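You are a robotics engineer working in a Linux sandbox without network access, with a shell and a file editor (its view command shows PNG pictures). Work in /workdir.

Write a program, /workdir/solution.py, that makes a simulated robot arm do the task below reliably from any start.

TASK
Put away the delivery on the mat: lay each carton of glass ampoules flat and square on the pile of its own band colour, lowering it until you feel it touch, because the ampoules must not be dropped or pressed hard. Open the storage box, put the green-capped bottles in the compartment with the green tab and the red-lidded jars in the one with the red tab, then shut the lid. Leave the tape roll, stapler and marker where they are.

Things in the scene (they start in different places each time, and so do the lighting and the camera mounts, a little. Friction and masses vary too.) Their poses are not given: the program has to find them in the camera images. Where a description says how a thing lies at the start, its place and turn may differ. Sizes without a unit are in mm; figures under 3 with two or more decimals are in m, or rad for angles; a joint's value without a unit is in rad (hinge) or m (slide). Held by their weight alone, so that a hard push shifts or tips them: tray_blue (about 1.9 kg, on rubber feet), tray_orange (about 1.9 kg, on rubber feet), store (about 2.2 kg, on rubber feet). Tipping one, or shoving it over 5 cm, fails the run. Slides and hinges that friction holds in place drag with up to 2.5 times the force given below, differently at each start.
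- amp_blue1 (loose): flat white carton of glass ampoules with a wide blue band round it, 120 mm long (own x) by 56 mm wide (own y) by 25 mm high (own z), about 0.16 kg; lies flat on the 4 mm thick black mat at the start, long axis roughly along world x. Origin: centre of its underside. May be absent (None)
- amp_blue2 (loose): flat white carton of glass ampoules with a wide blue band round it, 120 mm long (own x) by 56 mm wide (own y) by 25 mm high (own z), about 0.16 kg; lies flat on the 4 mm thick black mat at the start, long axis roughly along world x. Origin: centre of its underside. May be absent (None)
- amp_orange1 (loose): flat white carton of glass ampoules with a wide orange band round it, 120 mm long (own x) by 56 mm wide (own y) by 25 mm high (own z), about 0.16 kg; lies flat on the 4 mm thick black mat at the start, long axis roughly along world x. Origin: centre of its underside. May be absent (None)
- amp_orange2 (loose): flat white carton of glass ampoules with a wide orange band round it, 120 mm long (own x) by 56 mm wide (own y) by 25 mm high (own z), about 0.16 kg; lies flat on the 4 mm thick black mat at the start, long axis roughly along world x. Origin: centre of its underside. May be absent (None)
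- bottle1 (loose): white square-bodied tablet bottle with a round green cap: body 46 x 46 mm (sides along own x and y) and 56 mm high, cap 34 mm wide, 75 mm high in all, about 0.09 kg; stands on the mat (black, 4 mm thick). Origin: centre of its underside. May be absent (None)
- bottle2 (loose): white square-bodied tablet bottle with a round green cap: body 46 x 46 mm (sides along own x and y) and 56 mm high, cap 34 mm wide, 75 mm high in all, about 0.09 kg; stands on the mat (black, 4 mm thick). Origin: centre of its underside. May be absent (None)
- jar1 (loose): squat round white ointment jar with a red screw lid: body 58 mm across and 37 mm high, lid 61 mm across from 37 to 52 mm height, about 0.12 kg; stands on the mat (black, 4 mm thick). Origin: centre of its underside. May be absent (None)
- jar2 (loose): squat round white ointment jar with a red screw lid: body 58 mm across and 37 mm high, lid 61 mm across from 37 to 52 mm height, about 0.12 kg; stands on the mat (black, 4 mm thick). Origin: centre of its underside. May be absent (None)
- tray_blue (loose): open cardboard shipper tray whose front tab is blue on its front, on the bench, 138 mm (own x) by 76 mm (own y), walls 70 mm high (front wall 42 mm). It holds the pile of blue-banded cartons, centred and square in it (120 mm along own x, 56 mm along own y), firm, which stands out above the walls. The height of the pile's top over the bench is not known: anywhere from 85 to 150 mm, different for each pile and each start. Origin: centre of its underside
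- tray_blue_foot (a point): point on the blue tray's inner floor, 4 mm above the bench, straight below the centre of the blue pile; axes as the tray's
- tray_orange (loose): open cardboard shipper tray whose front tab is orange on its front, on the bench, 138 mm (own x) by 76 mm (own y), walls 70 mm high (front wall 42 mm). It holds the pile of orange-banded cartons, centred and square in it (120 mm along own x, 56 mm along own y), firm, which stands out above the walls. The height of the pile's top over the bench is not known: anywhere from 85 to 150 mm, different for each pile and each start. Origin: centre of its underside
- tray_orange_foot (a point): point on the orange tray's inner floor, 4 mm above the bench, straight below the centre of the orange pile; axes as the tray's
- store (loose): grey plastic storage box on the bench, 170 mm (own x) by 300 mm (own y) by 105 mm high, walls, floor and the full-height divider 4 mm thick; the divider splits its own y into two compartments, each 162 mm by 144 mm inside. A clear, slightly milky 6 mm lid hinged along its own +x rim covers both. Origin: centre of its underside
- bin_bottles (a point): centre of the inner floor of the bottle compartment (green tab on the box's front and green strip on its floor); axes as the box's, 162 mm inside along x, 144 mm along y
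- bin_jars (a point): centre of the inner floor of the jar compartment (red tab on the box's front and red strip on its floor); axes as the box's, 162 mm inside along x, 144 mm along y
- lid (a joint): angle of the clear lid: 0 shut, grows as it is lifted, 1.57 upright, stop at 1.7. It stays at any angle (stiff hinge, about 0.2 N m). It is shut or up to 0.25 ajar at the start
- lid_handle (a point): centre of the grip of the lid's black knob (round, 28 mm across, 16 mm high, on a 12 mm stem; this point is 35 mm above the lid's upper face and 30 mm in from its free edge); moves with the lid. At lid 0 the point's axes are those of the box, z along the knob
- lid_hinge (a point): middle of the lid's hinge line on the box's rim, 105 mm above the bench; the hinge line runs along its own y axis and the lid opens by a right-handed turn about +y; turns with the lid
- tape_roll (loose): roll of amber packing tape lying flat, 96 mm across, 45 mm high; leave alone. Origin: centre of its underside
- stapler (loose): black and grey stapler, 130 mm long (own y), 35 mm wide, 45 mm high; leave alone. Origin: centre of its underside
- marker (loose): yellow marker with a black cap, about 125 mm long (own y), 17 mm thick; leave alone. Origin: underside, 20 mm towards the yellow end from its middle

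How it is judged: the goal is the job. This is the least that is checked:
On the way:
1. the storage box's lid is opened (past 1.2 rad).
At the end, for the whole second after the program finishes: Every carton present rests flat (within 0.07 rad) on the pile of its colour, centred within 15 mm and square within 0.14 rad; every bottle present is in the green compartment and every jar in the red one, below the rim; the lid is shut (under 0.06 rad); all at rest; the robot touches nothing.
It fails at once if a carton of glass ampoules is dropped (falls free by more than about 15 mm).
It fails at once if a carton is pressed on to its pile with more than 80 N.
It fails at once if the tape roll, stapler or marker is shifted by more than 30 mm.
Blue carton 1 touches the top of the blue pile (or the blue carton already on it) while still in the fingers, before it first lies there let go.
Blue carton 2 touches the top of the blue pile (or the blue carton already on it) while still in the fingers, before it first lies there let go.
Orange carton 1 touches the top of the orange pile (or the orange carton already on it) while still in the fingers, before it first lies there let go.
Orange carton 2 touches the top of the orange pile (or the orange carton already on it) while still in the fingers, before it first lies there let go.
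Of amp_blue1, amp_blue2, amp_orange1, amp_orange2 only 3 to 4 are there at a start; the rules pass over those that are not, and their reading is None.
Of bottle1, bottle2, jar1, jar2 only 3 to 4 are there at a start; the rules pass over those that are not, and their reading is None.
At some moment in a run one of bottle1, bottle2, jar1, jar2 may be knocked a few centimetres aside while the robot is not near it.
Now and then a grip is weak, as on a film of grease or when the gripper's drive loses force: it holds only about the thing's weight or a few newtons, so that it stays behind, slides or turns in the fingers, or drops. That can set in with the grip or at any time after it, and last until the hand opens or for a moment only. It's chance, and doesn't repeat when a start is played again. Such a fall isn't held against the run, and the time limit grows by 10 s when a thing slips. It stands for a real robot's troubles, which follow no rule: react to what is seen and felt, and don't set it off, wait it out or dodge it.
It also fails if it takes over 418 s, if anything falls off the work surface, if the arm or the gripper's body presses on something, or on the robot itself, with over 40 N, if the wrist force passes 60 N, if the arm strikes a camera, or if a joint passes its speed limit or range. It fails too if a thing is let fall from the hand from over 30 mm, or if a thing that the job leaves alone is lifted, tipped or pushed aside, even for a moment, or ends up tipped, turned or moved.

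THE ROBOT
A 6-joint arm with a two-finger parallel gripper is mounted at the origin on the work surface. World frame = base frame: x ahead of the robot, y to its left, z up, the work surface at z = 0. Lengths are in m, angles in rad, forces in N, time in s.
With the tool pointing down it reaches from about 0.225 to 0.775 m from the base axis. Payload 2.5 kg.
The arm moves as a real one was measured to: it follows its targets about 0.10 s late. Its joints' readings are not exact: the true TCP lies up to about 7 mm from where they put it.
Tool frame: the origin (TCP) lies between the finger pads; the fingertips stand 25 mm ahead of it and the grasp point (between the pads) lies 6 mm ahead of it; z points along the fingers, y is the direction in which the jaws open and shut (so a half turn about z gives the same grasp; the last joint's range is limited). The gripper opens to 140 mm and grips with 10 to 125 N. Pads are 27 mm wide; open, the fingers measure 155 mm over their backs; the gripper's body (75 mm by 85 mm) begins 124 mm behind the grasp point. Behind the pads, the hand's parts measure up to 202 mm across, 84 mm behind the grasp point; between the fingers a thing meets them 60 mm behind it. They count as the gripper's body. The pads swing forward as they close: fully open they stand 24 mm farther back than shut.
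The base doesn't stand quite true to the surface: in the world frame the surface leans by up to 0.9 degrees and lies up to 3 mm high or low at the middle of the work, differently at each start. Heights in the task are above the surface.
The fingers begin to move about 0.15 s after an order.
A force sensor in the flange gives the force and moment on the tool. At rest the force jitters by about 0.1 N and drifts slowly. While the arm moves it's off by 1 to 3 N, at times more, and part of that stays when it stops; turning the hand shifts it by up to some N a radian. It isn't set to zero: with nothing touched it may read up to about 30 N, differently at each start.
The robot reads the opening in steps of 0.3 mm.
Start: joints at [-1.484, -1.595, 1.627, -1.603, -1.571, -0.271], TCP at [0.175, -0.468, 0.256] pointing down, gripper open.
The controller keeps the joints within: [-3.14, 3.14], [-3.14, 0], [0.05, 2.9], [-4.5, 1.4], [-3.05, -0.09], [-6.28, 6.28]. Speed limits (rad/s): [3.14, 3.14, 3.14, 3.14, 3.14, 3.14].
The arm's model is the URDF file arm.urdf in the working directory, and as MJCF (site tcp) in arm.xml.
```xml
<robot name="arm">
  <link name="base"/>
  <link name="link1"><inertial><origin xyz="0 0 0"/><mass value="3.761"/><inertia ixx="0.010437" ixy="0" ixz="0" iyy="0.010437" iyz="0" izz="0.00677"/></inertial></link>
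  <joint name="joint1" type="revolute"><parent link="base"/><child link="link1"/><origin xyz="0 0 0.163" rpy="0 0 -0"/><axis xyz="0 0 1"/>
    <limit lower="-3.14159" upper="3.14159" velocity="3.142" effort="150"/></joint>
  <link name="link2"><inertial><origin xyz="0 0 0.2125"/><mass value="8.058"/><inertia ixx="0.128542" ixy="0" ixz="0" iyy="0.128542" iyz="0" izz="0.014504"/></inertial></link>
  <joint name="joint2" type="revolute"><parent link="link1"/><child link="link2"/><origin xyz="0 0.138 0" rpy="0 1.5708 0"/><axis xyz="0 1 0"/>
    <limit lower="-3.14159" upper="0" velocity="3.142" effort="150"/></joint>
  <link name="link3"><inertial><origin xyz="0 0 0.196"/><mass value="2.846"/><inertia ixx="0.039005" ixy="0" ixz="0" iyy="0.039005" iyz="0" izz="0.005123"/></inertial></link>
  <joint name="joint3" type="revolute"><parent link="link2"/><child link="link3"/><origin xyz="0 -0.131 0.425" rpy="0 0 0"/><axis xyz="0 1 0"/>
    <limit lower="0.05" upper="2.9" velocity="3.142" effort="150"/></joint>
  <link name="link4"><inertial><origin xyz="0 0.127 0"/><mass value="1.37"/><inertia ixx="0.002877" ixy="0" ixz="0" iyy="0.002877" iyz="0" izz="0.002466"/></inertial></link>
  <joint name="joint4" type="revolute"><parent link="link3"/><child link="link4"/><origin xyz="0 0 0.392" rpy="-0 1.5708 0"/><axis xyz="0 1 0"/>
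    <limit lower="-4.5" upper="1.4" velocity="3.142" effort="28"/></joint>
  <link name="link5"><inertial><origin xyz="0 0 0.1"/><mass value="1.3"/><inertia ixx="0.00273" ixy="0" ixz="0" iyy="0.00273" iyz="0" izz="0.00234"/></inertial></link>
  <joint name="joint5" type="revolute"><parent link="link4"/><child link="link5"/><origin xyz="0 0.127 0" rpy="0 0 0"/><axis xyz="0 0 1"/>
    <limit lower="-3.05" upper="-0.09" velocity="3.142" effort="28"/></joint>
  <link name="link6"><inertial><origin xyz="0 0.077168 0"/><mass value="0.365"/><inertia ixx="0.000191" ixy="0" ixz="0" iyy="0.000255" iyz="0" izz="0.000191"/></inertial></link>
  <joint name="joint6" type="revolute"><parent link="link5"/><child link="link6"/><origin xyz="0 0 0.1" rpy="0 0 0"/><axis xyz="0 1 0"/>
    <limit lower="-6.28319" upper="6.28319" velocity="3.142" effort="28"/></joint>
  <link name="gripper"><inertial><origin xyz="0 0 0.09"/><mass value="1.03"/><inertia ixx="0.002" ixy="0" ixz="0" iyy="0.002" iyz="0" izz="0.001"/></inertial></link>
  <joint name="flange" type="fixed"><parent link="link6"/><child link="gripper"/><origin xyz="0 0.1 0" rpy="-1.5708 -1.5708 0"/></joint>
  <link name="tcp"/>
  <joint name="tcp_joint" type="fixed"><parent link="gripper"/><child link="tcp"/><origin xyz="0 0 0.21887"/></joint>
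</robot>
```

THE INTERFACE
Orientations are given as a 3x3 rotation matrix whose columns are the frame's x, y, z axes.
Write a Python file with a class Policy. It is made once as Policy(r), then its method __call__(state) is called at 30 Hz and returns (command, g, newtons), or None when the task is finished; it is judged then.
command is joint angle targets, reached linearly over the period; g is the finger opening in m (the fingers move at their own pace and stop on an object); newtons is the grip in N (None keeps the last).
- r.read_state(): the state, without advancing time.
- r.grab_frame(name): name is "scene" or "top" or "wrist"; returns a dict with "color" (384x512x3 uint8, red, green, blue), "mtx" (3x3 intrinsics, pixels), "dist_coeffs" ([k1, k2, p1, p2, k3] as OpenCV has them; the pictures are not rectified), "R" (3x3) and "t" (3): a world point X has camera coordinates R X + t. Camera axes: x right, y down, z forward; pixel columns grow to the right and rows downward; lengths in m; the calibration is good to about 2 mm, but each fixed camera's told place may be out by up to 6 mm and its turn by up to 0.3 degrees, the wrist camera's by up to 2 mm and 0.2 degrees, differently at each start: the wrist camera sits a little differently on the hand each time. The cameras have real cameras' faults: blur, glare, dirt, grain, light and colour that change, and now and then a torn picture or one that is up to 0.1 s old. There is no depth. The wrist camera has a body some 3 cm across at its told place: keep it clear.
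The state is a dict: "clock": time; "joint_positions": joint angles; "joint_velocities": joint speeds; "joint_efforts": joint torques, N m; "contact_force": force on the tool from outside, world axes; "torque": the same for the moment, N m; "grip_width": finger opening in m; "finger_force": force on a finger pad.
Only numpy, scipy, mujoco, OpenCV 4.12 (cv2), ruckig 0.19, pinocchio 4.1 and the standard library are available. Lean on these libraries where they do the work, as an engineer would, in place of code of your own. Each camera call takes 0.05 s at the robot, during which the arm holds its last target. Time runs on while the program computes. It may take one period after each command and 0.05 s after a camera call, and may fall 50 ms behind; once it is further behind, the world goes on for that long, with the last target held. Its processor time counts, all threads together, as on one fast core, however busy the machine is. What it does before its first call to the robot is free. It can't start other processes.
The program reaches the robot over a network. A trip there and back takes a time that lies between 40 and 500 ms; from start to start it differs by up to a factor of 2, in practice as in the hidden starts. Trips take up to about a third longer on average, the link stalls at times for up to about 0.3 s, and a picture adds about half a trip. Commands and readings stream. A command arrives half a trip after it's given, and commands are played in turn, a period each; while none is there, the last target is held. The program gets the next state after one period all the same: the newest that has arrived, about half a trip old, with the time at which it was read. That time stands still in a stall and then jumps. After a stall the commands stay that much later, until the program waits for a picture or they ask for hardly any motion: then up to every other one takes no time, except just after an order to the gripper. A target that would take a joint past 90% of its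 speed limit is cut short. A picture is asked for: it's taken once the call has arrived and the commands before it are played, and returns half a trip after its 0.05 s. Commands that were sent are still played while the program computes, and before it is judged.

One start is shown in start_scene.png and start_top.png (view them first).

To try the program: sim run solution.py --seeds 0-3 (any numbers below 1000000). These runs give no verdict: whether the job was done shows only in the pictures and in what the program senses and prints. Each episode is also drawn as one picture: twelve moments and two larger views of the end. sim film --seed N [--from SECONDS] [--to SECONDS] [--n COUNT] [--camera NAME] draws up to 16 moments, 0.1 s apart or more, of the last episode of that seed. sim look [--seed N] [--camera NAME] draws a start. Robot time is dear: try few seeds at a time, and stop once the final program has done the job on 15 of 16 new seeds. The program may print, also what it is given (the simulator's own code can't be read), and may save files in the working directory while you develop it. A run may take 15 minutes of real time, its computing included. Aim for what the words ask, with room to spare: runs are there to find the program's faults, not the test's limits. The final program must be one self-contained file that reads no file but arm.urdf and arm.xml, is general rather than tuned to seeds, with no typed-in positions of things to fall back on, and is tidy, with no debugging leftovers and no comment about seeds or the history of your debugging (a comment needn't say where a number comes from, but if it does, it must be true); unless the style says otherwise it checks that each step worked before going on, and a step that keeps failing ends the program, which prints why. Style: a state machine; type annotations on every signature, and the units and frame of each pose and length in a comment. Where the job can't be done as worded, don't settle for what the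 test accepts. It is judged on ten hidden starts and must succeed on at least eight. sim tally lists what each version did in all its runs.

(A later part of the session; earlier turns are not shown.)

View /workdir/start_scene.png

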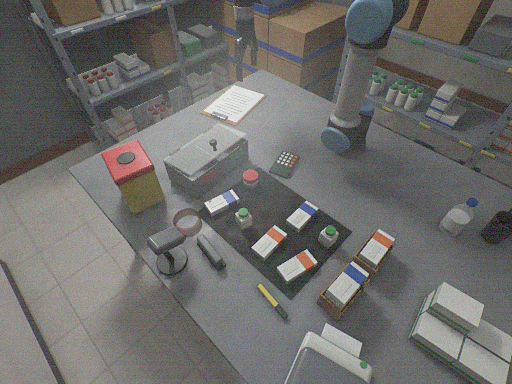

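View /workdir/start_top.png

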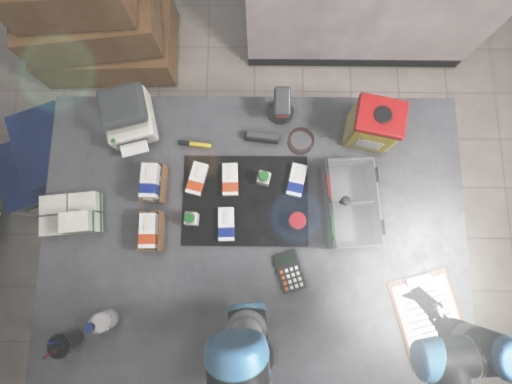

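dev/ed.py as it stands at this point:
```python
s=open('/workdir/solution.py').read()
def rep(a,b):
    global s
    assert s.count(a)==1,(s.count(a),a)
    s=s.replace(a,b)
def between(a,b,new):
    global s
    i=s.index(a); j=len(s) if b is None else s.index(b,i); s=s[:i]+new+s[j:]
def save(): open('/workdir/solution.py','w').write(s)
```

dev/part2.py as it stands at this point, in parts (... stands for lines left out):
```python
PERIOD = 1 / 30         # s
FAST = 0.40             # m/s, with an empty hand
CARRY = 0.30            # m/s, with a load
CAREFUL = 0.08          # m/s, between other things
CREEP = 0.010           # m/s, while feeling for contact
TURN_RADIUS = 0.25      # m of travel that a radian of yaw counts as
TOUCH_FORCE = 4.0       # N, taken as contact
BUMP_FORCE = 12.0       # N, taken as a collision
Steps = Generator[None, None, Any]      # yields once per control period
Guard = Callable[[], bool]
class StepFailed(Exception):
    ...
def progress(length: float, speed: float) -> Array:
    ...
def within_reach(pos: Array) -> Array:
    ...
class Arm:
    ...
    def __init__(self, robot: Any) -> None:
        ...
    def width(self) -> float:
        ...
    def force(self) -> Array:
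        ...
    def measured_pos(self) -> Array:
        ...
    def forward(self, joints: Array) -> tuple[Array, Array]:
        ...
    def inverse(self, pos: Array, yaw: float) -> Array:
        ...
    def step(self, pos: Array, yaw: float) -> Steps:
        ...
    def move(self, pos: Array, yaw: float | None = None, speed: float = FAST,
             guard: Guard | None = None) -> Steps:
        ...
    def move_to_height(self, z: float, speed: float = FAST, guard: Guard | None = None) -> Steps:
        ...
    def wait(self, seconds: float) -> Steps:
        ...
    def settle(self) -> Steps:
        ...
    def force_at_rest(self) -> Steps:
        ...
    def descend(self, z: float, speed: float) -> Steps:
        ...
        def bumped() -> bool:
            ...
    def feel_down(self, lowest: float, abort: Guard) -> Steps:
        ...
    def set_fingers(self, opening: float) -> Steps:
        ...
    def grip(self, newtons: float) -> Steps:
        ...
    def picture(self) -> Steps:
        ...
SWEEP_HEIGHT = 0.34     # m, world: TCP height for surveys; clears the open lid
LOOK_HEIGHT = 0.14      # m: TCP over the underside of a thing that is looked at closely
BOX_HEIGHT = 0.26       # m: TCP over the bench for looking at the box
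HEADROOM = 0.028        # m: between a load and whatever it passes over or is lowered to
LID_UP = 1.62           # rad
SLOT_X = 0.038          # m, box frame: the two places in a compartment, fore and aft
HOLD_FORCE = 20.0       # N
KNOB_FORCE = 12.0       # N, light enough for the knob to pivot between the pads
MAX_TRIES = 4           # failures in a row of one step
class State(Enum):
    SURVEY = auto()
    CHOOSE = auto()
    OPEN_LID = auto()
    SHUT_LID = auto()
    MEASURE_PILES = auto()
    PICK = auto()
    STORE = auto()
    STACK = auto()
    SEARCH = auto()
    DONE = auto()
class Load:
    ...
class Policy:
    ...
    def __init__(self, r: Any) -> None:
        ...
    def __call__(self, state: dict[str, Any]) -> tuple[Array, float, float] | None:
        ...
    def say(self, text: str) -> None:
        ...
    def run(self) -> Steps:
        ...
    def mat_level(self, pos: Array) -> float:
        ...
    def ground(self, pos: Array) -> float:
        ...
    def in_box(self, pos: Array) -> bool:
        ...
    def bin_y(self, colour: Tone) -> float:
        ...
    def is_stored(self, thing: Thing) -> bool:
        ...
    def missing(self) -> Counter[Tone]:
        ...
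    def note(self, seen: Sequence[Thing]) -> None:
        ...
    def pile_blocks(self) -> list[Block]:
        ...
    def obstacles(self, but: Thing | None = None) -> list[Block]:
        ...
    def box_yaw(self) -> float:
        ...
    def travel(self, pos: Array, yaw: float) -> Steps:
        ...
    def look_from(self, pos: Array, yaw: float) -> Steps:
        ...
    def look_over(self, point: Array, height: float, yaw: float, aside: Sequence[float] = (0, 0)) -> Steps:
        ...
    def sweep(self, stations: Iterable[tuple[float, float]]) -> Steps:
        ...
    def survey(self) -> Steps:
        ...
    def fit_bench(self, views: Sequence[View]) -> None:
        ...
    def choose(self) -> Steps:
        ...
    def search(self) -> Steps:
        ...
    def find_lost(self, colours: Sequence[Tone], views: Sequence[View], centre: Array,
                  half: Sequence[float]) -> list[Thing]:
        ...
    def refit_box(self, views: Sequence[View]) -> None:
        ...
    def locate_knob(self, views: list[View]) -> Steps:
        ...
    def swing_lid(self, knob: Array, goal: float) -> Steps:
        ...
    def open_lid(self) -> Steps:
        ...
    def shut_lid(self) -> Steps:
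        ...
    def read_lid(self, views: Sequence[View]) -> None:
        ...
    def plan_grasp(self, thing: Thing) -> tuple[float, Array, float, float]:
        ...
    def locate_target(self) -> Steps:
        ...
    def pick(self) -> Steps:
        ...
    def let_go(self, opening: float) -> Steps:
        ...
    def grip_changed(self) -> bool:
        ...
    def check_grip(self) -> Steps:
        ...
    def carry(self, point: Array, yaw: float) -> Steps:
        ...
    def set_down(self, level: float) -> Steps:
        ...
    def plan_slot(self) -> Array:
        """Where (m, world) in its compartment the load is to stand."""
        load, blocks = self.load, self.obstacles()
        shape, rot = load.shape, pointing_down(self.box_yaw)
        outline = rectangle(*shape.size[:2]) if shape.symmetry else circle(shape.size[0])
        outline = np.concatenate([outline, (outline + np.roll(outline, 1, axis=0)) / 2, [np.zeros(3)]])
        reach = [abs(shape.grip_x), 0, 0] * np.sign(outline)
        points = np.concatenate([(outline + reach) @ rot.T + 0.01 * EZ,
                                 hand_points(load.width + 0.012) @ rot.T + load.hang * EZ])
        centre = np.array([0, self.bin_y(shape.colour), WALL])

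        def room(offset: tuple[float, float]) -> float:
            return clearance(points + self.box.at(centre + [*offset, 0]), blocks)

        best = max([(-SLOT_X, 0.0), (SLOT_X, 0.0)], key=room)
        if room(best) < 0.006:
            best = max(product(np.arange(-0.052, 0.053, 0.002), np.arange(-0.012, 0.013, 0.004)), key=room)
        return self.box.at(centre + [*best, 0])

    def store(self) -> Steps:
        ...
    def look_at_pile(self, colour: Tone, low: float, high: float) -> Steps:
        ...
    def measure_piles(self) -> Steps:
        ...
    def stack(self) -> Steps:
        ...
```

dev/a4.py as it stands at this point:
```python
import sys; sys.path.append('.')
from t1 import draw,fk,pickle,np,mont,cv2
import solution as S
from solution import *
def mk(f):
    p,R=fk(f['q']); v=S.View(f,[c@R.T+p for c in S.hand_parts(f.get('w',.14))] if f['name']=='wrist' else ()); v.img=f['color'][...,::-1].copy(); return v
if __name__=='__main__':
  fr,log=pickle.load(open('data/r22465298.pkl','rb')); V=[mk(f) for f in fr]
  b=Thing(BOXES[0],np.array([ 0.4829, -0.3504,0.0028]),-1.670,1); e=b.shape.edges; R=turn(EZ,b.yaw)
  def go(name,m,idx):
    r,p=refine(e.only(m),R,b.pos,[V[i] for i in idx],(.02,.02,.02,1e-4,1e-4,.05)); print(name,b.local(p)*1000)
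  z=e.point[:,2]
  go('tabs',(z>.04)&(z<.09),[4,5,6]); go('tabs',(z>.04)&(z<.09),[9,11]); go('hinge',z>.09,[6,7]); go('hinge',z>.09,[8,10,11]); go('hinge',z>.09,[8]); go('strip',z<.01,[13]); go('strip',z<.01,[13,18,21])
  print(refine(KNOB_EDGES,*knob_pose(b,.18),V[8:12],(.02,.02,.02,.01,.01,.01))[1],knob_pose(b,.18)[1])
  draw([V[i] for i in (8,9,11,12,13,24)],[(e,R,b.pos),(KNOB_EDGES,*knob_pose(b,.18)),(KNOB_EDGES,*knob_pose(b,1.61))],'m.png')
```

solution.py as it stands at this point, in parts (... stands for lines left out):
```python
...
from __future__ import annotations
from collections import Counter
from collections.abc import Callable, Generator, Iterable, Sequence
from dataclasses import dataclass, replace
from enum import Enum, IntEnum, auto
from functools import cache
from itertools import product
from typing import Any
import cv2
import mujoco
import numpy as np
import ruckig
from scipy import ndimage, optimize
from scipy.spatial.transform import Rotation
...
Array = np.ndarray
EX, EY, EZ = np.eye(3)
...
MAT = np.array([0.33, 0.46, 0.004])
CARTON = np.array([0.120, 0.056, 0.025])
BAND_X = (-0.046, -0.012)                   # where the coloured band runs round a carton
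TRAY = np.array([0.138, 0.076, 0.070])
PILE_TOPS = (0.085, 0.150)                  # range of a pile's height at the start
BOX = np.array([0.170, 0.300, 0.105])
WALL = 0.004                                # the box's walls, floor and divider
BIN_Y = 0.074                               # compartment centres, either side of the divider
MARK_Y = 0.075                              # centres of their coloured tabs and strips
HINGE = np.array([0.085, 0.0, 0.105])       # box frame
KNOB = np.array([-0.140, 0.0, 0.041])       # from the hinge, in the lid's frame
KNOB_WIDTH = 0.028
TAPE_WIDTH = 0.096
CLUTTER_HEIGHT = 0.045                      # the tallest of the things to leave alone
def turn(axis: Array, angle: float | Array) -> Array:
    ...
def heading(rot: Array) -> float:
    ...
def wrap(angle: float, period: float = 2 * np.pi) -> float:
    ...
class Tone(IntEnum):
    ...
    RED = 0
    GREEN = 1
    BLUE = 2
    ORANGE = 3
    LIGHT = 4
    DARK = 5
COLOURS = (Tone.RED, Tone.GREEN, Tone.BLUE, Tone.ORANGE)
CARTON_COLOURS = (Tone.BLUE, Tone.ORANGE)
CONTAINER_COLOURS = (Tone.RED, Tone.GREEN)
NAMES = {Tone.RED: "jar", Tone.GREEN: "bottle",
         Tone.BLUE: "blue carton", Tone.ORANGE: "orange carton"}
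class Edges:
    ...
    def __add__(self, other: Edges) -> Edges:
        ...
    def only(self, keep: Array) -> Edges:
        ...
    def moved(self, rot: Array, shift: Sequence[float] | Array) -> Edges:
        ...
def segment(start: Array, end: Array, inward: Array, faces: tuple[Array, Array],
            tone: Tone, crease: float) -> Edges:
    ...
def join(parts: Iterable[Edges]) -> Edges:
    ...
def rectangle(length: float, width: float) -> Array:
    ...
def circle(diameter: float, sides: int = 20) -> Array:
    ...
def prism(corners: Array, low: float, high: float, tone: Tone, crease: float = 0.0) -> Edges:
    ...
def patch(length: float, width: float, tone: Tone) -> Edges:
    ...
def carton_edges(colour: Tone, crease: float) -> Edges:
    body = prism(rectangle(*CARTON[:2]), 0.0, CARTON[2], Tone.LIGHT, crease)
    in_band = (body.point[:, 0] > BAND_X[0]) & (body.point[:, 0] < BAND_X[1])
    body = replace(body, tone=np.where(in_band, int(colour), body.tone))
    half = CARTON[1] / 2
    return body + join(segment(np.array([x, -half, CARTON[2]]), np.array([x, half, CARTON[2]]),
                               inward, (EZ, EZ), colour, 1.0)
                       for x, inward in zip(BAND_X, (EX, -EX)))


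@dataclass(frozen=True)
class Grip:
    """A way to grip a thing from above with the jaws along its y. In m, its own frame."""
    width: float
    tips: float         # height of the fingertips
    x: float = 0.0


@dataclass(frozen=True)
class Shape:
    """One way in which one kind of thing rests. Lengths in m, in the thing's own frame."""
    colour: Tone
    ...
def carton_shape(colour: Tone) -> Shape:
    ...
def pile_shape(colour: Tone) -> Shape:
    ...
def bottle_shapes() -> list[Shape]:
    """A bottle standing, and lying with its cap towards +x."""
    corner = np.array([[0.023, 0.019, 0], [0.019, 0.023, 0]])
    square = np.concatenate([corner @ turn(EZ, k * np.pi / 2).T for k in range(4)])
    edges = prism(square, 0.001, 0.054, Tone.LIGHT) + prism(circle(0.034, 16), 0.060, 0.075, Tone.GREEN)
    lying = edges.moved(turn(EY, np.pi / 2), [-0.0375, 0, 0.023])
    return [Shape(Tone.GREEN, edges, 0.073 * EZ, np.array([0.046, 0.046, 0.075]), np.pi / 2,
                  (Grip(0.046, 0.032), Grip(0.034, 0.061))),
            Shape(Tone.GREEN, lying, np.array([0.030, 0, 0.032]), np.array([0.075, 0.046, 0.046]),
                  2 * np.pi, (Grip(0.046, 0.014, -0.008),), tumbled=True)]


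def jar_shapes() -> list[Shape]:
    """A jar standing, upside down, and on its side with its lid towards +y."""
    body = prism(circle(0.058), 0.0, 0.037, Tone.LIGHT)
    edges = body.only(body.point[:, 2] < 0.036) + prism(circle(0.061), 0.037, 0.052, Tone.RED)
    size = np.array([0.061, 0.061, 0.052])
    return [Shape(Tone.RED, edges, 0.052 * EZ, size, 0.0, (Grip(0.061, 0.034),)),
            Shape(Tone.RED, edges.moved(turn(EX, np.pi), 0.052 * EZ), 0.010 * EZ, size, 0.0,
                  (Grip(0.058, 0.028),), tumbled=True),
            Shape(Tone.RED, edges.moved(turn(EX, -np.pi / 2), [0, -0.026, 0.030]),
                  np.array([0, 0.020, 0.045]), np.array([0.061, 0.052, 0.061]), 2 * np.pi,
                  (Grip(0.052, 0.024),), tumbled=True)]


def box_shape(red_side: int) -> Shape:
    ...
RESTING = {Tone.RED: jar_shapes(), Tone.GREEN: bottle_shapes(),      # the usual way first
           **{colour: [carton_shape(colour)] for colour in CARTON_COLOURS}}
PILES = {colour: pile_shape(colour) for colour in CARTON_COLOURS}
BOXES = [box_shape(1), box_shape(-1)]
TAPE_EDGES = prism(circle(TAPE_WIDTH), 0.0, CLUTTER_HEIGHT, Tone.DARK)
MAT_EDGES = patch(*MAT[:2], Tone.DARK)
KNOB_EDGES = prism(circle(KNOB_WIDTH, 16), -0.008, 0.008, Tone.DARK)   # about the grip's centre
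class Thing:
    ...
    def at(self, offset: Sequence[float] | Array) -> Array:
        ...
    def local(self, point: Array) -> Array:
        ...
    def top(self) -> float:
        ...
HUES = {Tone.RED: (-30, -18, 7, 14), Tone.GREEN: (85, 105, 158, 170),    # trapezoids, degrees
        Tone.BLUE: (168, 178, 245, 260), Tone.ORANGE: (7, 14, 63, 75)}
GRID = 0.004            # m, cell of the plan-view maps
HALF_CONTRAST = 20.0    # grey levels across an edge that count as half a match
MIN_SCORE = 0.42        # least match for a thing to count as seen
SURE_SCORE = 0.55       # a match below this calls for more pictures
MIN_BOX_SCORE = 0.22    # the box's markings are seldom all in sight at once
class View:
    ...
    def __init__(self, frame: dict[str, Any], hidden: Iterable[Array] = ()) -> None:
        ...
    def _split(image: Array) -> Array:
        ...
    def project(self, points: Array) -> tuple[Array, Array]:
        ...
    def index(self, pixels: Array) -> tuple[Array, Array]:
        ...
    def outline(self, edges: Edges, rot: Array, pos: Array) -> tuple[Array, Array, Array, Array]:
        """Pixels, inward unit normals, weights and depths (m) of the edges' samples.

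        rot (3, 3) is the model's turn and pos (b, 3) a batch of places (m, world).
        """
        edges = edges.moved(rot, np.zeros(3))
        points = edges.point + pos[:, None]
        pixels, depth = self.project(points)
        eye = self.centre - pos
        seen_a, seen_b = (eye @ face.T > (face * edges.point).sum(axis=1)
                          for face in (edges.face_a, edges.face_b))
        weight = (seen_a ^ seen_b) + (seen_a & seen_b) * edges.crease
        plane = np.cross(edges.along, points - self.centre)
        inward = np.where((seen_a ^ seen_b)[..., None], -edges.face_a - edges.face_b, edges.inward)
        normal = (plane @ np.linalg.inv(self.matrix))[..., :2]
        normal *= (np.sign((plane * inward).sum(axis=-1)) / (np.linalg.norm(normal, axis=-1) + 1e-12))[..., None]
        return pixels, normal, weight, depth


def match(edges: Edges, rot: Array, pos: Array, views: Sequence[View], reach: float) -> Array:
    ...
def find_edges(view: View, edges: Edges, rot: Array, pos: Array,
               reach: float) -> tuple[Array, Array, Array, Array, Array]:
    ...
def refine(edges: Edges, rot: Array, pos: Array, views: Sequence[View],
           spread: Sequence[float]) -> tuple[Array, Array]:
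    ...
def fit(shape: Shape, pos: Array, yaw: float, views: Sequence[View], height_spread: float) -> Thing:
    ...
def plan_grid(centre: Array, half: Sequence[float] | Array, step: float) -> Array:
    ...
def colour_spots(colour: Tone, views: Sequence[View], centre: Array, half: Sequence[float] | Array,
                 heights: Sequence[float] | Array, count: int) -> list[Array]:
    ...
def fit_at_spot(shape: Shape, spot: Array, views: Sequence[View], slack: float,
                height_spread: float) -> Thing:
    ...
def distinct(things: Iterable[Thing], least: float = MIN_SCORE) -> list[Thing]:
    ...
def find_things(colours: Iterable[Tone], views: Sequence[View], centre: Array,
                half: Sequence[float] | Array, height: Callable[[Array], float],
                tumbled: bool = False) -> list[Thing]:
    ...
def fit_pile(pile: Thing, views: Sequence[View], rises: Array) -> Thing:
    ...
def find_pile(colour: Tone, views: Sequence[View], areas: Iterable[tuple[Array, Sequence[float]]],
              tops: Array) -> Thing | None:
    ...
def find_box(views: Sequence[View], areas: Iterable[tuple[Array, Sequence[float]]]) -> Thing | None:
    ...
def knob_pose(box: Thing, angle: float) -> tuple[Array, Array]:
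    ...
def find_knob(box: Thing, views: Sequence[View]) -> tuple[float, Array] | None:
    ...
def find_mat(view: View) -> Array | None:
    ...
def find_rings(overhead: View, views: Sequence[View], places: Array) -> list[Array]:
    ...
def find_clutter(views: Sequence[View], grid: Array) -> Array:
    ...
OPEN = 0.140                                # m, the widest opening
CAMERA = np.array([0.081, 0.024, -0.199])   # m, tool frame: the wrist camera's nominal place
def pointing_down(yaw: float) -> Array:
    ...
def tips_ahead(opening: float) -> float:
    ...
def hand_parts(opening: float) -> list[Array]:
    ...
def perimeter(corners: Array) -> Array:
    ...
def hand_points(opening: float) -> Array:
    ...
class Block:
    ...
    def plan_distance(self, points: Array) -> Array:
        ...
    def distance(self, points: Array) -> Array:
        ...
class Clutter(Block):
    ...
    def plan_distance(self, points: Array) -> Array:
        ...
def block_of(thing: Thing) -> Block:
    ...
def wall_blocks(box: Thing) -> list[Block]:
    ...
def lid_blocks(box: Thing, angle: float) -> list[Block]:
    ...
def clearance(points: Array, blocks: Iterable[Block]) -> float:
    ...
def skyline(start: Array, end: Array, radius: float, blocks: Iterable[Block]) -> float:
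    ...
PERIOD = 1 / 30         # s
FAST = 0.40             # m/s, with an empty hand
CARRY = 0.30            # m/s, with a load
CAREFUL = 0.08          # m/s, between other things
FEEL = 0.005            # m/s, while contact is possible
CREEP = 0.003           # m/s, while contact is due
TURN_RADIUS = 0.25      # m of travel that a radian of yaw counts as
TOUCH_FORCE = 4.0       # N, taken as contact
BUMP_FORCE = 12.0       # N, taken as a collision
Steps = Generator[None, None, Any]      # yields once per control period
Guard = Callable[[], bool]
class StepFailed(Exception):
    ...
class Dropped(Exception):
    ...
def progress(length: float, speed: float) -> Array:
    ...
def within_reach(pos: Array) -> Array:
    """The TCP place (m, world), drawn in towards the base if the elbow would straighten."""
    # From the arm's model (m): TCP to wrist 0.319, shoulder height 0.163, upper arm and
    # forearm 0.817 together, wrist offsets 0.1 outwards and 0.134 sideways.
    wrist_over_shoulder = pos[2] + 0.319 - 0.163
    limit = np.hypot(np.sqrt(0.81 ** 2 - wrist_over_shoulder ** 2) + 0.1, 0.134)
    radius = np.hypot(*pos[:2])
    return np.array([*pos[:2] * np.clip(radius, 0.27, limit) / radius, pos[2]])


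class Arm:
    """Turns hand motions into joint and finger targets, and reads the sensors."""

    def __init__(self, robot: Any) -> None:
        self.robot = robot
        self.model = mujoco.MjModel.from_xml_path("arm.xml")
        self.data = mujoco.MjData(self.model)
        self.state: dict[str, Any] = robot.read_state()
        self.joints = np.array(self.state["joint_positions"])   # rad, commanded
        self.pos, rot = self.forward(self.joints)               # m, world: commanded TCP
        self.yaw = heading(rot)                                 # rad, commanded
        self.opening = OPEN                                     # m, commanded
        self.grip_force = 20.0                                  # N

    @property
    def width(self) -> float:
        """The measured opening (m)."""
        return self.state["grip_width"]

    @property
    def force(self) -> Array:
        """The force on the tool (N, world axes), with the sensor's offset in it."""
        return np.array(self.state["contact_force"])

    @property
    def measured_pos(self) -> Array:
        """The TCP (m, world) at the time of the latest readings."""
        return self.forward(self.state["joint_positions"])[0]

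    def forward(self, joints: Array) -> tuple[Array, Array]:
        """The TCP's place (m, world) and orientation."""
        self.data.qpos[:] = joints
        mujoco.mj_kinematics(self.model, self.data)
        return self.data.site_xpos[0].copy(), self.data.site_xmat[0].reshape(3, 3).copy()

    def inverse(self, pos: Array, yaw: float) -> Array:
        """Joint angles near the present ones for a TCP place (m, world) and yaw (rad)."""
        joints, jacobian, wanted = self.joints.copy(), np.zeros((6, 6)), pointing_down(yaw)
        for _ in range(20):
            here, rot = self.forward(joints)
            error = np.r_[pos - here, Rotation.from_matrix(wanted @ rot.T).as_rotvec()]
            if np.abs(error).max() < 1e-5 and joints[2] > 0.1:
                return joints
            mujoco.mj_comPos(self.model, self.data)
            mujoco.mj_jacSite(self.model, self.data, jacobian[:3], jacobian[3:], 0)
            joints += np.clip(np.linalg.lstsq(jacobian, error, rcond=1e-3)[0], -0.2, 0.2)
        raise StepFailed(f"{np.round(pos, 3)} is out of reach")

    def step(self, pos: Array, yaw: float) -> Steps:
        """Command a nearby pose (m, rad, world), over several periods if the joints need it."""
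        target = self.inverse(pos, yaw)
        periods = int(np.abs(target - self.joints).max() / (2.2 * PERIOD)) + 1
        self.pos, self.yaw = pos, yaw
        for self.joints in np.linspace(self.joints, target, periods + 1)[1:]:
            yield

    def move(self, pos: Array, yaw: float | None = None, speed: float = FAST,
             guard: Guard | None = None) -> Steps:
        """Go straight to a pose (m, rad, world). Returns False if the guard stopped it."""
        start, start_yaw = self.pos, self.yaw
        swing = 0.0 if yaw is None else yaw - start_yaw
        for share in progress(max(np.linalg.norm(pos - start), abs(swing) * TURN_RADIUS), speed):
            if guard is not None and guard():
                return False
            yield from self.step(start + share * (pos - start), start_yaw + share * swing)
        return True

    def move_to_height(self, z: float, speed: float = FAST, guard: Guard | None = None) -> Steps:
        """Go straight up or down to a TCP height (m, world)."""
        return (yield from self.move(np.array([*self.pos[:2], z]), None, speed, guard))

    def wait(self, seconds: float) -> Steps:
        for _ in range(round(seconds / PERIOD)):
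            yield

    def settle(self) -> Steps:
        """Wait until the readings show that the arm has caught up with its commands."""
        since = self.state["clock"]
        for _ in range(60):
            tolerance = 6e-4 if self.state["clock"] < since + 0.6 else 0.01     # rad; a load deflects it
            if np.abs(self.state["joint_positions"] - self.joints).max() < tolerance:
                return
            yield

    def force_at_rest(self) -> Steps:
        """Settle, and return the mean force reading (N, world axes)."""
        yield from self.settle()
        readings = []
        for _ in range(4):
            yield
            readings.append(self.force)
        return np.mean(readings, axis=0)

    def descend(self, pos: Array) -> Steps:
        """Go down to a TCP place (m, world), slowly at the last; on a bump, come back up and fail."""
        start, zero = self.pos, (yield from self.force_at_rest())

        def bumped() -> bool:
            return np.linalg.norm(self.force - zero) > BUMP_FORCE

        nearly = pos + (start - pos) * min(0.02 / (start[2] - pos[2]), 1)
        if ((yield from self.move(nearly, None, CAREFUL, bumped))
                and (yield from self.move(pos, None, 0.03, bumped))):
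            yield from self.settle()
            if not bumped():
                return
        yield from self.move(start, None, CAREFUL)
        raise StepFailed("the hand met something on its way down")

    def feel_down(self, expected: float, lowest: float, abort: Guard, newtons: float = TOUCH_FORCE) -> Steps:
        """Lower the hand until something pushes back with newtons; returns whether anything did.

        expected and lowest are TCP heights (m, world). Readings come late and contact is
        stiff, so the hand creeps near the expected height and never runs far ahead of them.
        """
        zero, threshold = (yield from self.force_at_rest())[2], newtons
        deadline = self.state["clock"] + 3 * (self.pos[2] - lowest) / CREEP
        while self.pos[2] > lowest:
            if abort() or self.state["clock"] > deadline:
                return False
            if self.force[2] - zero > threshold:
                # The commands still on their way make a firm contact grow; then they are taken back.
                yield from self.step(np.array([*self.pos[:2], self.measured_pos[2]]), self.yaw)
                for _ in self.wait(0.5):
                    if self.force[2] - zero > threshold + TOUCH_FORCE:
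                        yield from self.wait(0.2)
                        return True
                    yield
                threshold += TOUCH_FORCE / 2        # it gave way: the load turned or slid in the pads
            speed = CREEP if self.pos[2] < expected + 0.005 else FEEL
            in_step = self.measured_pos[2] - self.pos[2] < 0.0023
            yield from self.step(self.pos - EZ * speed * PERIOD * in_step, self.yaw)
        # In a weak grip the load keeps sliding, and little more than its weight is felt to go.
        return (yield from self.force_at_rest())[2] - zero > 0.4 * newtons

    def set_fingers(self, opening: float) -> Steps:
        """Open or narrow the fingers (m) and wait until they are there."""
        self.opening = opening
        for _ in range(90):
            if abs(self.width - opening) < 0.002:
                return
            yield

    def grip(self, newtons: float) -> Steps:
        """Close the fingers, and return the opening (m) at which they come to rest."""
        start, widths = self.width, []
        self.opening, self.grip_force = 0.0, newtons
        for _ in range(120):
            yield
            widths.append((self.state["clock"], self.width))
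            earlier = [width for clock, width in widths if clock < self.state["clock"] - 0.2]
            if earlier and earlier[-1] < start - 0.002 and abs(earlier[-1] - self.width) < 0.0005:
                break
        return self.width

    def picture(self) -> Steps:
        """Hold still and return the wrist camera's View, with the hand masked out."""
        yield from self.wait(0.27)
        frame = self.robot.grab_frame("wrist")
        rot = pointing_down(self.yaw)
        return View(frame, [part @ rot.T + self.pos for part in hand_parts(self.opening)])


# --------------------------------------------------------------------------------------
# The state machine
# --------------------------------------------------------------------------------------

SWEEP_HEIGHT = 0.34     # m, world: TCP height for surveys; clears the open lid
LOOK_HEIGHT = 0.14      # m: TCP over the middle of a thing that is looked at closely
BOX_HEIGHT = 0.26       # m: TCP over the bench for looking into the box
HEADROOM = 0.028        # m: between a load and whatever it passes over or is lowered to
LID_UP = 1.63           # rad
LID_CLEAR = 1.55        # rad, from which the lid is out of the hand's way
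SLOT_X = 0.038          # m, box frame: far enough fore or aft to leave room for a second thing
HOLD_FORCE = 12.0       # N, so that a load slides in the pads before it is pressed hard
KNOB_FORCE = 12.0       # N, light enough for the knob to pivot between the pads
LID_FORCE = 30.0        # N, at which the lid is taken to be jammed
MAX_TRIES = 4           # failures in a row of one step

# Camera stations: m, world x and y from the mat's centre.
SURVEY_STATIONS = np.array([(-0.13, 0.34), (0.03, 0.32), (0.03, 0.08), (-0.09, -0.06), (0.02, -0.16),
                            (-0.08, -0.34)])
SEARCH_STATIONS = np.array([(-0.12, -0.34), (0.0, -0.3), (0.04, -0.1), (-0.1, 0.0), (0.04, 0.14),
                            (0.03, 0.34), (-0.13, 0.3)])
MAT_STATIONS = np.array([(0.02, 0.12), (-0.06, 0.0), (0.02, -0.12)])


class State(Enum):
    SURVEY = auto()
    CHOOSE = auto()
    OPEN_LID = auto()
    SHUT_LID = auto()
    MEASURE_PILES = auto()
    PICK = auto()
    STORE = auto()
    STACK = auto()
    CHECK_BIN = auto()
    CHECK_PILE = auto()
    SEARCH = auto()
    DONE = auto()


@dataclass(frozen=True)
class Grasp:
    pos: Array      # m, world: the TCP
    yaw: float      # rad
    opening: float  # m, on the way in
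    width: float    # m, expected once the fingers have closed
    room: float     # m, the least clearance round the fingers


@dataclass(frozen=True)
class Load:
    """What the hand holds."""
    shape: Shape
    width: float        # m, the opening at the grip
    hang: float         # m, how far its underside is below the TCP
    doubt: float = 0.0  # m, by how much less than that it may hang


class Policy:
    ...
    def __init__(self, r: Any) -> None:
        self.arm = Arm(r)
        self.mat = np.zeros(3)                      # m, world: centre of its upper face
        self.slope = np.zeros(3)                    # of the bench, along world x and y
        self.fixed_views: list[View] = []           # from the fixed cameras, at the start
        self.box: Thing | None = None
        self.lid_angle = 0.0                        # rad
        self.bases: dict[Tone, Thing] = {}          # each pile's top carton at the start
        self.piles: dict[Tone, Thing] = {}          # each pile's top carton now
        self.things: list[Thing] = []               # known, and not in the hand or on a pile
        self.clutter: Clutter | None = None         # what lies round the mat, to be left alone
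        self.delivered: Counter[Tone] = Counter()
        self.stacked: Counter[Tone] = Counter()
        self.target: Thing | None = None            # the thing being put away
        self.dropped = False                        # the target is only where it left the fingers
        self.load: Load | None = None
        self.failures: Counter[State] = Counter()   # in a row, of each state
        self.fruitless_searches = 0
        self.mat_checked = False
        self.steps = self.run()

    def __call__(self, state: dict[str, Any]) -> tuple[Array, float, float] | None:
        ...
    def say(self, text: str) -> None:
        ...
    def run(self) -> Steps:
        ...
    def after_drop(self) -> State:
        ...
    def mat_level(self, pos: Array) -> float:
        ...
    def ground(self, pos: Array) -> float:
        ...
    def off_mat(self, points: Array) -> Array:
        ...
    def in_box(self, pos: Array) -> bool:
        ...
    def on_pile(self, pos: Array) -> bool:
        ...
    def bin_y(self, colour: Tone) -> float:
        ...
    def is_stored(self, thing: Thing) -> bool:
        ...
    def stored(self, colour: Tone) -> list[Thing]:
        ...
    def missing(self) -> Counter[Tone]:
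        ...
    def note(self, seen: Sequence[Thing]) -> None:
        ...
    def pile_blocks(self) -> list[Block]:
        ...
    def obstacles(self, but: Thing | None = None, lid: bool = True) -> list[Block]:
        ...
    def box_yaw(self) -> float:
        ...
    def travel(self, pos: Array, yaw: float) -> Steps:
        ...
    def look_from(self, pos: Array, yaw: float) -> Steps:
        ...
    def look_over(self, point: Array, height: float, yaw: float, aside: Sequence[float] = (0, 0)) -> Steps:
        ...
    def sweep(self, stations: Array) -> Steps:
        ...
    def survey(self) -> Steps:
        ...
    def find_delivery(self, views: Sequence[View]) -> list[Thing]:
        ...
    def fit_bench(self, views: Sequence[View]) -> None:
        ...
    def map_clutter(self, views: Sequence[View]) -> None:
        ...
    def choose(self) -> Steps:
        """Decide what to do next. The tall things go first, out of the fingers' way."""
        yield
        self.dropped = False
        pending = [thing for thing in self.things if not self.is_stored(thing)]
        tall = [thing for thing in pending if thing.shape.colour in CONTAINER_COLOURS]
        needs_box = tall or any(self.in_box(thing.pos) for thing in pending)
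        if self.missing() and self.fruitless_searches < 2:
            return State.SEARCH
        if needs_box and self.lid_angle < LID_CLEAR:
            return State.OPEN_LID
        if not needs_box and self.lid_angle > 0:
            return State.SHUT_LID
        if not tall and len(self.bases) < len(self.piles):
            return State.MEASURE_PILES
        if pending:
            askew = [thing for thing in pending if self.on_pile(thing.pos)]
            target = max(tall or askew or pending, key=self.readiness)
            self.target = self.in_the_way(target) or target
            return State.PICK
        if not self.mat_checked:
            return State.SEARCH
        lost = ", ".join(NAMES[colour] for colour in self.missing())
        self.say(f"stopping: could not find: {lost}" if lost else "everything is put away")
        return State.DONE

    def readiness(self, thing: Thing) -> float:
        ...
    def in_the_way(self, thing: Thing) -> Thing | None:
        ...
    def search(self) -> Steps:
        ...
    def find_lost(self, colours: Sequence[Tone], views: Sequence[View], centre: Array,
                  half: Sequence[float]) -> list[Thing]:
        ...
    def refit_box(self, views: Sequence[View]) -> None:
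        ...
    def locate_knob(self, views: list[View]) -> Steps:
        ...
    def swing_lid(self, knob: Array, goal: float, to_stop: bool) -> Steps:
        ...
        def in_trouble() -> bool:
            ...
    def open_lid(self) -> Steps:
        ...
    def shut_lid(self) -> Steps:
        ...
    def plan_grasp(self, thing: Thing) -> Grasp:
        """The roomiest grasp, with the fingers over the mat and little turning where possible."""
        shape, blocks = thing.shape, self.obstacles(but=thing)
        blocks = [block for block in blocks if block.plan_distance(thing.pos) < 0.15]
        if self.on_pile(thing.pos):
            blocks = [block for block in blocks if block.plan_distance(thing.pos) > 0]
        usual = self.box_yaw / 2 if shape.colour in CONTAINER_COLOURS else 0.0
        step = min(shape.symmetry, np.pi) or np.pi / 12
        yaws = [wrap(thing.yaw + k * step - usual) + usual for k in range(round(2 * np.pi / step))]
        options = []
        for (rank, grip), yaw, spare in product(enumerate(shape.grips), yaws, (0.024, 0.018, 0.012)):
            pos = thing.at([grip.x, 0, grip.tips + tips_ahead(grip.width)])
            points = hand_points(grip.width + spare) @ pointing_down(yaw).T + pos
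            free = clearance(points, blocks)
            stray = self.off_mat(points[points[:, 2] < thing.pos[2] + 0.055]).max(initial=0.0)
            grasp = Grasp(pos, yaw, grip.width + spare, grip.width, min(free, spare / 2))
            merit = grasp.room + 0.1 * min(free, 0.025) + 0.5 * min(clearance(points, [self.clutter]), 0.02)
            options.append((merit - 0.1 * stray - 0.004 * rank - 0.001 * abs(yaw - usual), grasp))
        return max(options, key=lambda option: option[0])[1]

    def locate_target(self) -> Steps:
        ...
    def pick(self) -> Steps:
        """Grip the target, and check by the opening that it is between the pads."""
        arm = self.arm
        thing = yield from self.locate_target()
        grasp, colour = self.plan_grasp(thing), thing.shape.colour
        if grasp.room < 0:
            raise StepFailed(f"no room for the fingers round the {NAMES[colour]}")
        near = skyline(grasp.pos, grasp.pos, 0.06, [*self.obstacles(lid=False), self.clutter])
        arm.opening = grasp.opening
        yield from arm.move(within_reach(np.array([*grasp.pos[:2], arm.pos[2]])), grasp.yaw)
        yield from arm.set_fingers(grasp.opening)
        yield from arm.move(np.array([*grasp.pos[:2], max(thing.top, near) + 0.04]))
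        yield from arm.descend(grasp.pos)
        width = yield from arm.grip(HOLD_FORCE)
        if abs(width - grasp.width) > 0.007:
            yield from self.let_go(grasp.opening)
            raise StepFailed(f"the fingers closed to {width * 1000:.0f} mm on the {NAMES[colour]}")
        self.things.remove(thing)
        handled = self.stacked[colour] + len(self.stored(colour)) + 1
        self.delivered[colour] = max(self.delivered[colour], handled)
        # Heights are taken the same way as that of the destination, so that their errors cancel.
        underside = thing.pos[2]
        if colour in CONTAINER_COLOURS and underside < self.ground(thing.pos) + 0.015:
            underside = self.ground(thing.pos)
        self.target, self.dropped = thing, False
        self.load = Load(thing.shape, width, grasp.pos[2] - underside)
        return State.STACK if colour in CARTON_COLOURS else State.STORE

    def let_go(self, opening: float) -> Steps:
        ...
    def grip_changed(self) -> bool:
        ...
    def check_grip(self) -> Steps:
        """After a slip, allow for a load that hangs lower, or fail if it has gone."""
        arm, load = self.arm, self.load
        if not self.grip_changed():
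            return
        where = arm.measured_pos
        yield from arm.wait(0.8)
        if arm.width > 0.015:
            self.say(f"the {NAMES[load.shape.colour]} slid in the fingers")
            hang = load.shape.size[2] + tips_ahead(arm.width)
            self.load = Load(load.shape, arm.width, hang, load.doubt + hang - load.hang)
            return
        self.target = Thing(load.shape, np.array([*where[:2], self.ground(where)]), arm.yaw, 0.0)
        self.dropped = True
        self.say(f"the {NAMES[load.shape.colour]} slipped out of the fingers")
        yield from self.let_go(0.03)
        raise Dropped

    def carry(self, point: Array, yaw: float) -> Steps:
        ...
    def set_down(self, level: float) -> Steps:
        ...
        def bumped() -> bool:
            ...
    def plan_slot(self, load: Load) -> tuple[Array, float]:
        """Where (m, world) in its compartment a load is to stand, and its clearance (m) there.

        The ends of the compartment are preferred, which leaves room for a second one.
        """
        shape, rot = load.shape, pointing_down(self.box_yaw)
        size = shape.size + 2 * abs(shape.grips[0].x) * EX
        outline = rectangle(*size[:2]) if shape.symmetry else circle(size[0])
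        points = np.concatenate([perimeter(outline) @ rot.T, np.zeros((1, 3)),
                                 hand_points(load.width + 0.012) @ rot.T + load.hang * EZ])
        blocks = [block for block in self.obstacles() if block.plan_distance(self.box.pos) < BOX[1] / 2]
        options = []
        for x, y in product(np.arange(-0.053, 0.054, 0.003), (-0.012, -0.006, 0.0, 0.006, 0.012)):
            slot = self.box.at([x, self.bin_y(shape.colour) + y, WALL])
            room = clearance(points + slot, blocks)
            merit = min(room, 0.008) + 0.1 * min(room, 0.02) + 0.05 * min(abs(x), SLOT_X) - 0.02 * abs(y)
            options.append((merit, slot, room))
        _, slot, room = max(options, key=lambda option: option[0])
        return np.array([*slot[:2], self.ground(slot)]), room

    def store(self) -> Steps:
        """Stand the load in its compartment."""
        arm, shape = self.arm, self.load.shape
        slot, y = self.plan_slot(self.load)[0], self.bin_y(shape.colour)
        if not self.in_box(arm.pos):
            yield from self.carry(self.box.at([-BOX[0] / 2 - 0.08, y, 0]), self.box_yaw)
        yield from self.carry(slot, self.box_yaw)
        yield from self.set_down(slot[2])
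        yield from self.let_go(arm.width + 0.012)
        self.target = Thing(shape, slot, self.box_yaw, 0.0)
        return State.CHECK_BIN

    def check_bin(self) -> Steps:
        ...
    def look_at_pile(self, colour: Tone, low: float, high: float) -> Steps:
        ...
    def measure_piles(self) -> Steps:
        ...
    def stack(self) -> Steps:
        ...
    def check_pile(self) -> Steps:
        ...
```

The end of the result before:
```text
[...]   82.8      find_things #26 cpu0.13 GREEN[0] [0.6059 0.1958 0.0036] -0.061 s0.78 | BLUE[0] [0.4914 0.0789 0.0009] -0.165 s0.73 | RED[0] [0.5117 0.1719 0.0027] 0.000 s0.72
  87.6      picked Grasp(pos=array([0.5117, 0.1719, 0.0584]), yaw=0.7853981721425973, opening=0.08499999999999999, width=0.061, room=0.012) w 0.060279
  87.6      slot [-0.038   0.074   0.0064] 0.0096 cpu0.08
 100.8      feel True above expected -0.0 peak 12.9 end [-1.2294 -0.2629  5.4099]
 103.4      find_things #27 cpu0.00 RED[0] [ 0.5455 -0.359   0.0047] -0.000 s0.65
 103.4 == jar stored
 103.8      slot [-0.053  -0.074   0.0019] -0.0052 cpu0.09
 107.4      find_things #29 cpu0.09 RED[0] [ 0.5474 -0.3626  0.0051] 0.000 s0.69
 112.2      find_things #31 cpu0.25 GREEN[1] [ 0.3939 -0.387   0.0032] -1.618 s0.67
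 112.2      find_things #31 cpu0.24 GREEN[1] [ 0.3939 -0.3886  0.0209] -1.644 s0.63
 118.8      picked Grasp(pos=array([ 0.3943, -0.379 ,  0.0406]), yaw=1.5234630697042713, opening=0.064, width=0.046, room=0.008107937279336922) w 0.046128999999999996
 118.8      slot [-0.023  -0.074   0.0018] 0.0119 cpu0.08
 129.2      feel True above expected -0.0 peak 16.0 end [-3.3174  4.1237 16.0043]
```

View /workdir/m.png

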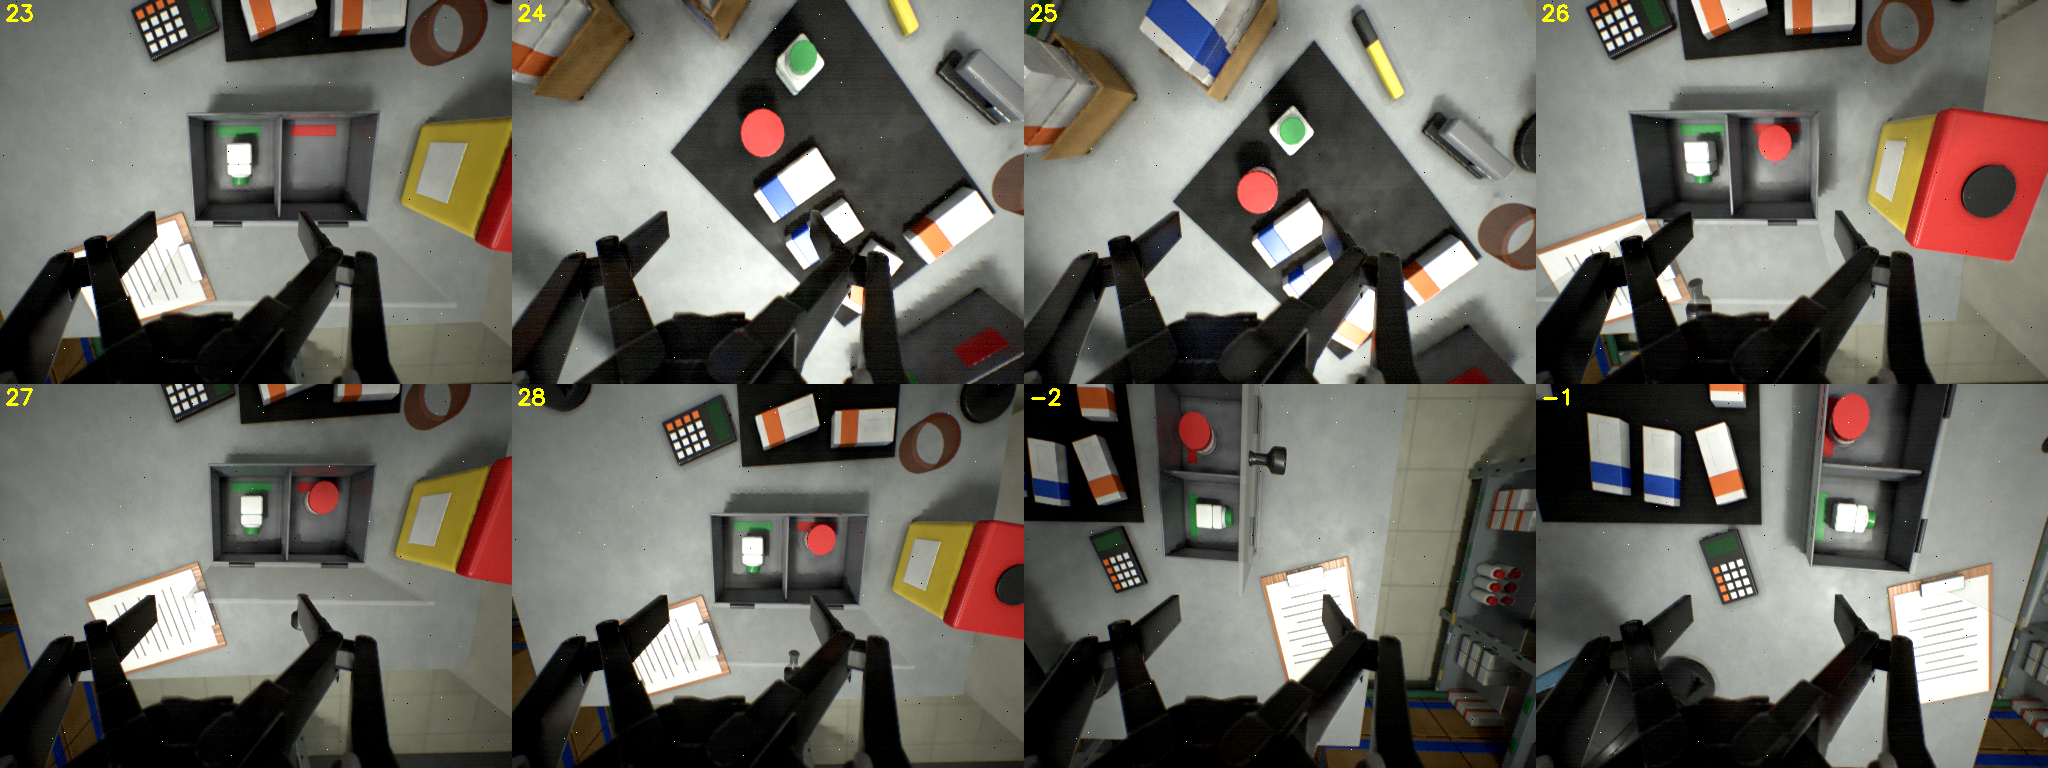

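```bash
cd /workdir; cat > dev/e12.py <<'E'
from ed import *
rep('''    """A way to grip a thing from above with the jaws along its y. In m, its own frame."""
    width: float
    tips: float         # height of the fingertips
    x: float = 0.0
''','''    """A way to grip a thing from above, across its middle, with the jaws along its y."""
    width: float            # m
    tips: float             # m, height of the fingertips over its underside
    any_yaw: bool = False   # the part gripped is round
''')
rep("Grip(0.034, 0.061))","Grip(0.034, 0.061, any_yaw=True))")
rep("Grip(0.046, 0.014, -0.008)","Grip(0.046, 0.014)")
rep("Grip(0.061, 0.034)","Grip(0.061, 0.034, any_yaw=True)")
rep("Grip(0.058, 0.028)","Grip(0.058, 0.028, any_yaw=True)")
between("        step = min(shape.symmetry, np.pi) or","            points = hand_points(grip.width + spare)",'''        options = []
        for (rank, grip), spare, step in product(enumerate(shape.grips), SPARE_OPENINGS, range(24)):
            swing = step * np.pi / 12
            if not grip.any_yaw and abs(wrap(swing, min(shape.symmetry, np.pi))) > 0.01:
                continue
            yaw = wrap(thing.yaw + swing - usual) + usual
            pos = thing.pos + (grip.tips + tips_ahead(grip.width)) * EZ
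''')
rep("MAX_TRIES = ","SPARE_OPENINGS = (0.024, 0.018, 0.012, 0.008)   # m, wider than the thing on the way in\nMAX_TRIES = ")
rep("""    doubt: float = 0.0  # m, by how much less than that it may hang
""","""    doubt: float = 0.0  # m, by how much less than that it may hang
    twist: float = 0.0  # rad, its yaw less the hand's
""")
rep("self.load = Load(load.shape, arm.width, hang, load.doubt + hang - load.hang)","self.load = replace(load, width=arm.width, hang=hang, doubt=load.doubt + hang - load.hang)")
rep("""        self.load = Load(thing.shape, width, grasp.pos[2] - underside)
""","""        doubt = 0.012 if thing.shape.tumbled else 0.0       # it may have been leaning on something
        self.load = Load(thing.shape, width, grasp.pos[2] - underside, doubt, thing.yaw - grasp.yaw)
""")
rep("""        size = shape.size + 2 * abs(shape.grips[0].x) * EX
        outline = rectangle(*size[:2]) if shape.symmetry else circle(size[0])
        points = np.concatenate([perimeter(outline) @ rot.T, np.zeros((1, 3)),""","""        outline = rectangle(*shape.size[:2]) if shape.symmetry else circle(shape.size[0])
        points = np.concatenate([perimeter(outline) @ turn(EZ, self.box_yaw + load.twist).T, np.zeros((1, 3)),""")
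rep("""        slot, y = self.plan_slot(self.load)[0], self.bin_y(shape.colour)
""","""        (slot, room), y = self.plan_slot(self.load), self.bin_y(shape.colour)
        if room < -0.002:
            raise StepFailed(f"no room for the {NAMES[shape.colour]} in its compartment")
""")
rep("""            self.target = self.in_the_way(target) or target
""","""            blocker = self.in_the_way(target) if self.rearranged < 2 else None
            self.rearranged += blocker is not None
            self.target = blocker or target
""")
rep("        self.fruitless_searches = 0\n        self.mat","        self.rearranged = 0                         # stored things moved to make room\n        self.fruitless_searches = 0\n        self.mat")
rep("""        normal *= (np.sign((plane * inward).sum(axis=-1)) / (np.linalg.norm(normal, axis=-1) + 1e-12))[..., None]
""","""        normal /= np.linalg.norm(normal, axis=-1, keepdims=True) + 1e-12
        normal *= np.sign((plane * inward).sum(axis=-1, keepdims=True))
""")
save()
E
cd dev; python e12.py; cd ..; python -c "import solution"; sim run solution.py --seeds 101,104,105,106
```

```text
seed 101: ran (266.1 s, 5.83 s of it while the program computed)
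  peaks (forces smoothed over 0.04 s; joint_speed as a share of its limit): {'wrist_N': 28.46, 'joint_speed': 0.61}
  printed:
      13.1 s  on the mat: 2 blue carton, 2 orange carton, 1 jar, 2 bottle
      35.6 s  lid open at 1.59 rad
      46.0 s  PICK failed: the bottle has moved
      75.8 s  bottle stored
     100.8 s  jar stored
     128.5 s  bottle stored
     149.4 s  lid shut
     183.3 s  orange carton stacked, 1.6 mm off and 0.001 rad askew
     209.4 s  orange carton stacked, 1.8 mm off and 0.003 rad askew
     234.3 s  blue carton stacked, 1.4 mm off and 0.001 rad askew
     258.7 s  blue carton stacked, 1.5 mm off and 0.002 rad askew
     264.6 s  everything is put away
seed 104: ran (250.23 s, 4.45 s of it while the program computed)
  peaks (forces smoothed over 0.04 s; joint_speed as a share of its limit): {'wrist_N': 28.02, 'joint_speed': 0.68}
  printed:
      12.9 s  on the mat: 2 blue carton, 2 orange carton, 2 jar, 1 bottle
      35.1 s  lid open at 1.61 rad
      45.5 s  PICK failed: the bottle has moved
      69.6 s  bottle stored
      93.6 s  jar stored
     119.6 s  jar stored
     139.6 s  lid shut
     171.1 s  blue carton stacked, 1.2 mm off and 0.001 rad askew
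     195.1 s  orange carton stacked, 1.2 mm off and 0.001 rad askew
     218.8 s  blue carton stacked, 1.4 mm off and 0.002 rad askew
     242.5 s  orange carton stacked, 1.4 mm off and 0.002 rad askew
     248.7 s  everything is put away
seed 105: ran (282.55 s, 5.56 s of it while the program computed)
  peaks (forces smoothed over 0.04 s; joint_speed as a share of its limit): {'wrist_N': 27.84, 'joint_speed': 0.68}
  printed:
      14.0 s  on the mat: 2 orange carton, 2 jar, 2 blue carton, 1 bottle
      38.4 s  lid open at 1.59 rad
      65.8 s  jar stored
      70.8 s  PICK failed: the jar has moved
      95.8 s  jar stored
     121.4 s  bottle stored
     143.0 s  lid shut
     178.7 s  orange carton stacked, 2.5 mm off and 0.003 rad askew
     205.4 s  blue carton stacked, 2.7 mm off and 0.003 rad askew
     216.9 s  the blue carton slipped out of the fingers
     248.1 s  blue carton stacked, 2.9 mm off and 0.005 rad askew
     274.3 s  orange carton stacked, 2.5 mm off and 0.001 rad askew
     280.9 s  everything is put away
seed 106: ran (246.11 s, 4.61 s of it while the program computed)
  peaks (forces smoothed over 0.04 s; joint_speed as a share of its limit): {'wrist_N': 29.43, 'joint_speed': 0.58}
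  printed:
      12.9 s  on the mat: 2 blue carton, 2 jar, 1 orange carton, 2 bottle
      35.9 s  lid open at 1.60 rad
      60.1 s  jar stored
      84.8 s  bottle stored
     110.3 s  jar stored
     137.4 s  bottle stored
     157.4 s  lid shut
     190.3 s  blue carton stacked, 1.5 mm off and 0.002 rad askew
     214.4 s  orange carton stacked, 1.4 mm off and 0.007 rad askew
     238.5 s  blue carton stacked, 1.2 mm off and 0.001 rad askew
     244.6 s  everything is put away
seed 101 drawn, picture: /workdir/pics/film_30_101.png
seed 104 drawn, picture: /workdir/pics/film_30_104.png
seed 105 drawn, picture: /workdir/pics/film_30_105.png
seed 106 drawn, picture: /workdir/pics/film_30_106.png
4 run
```

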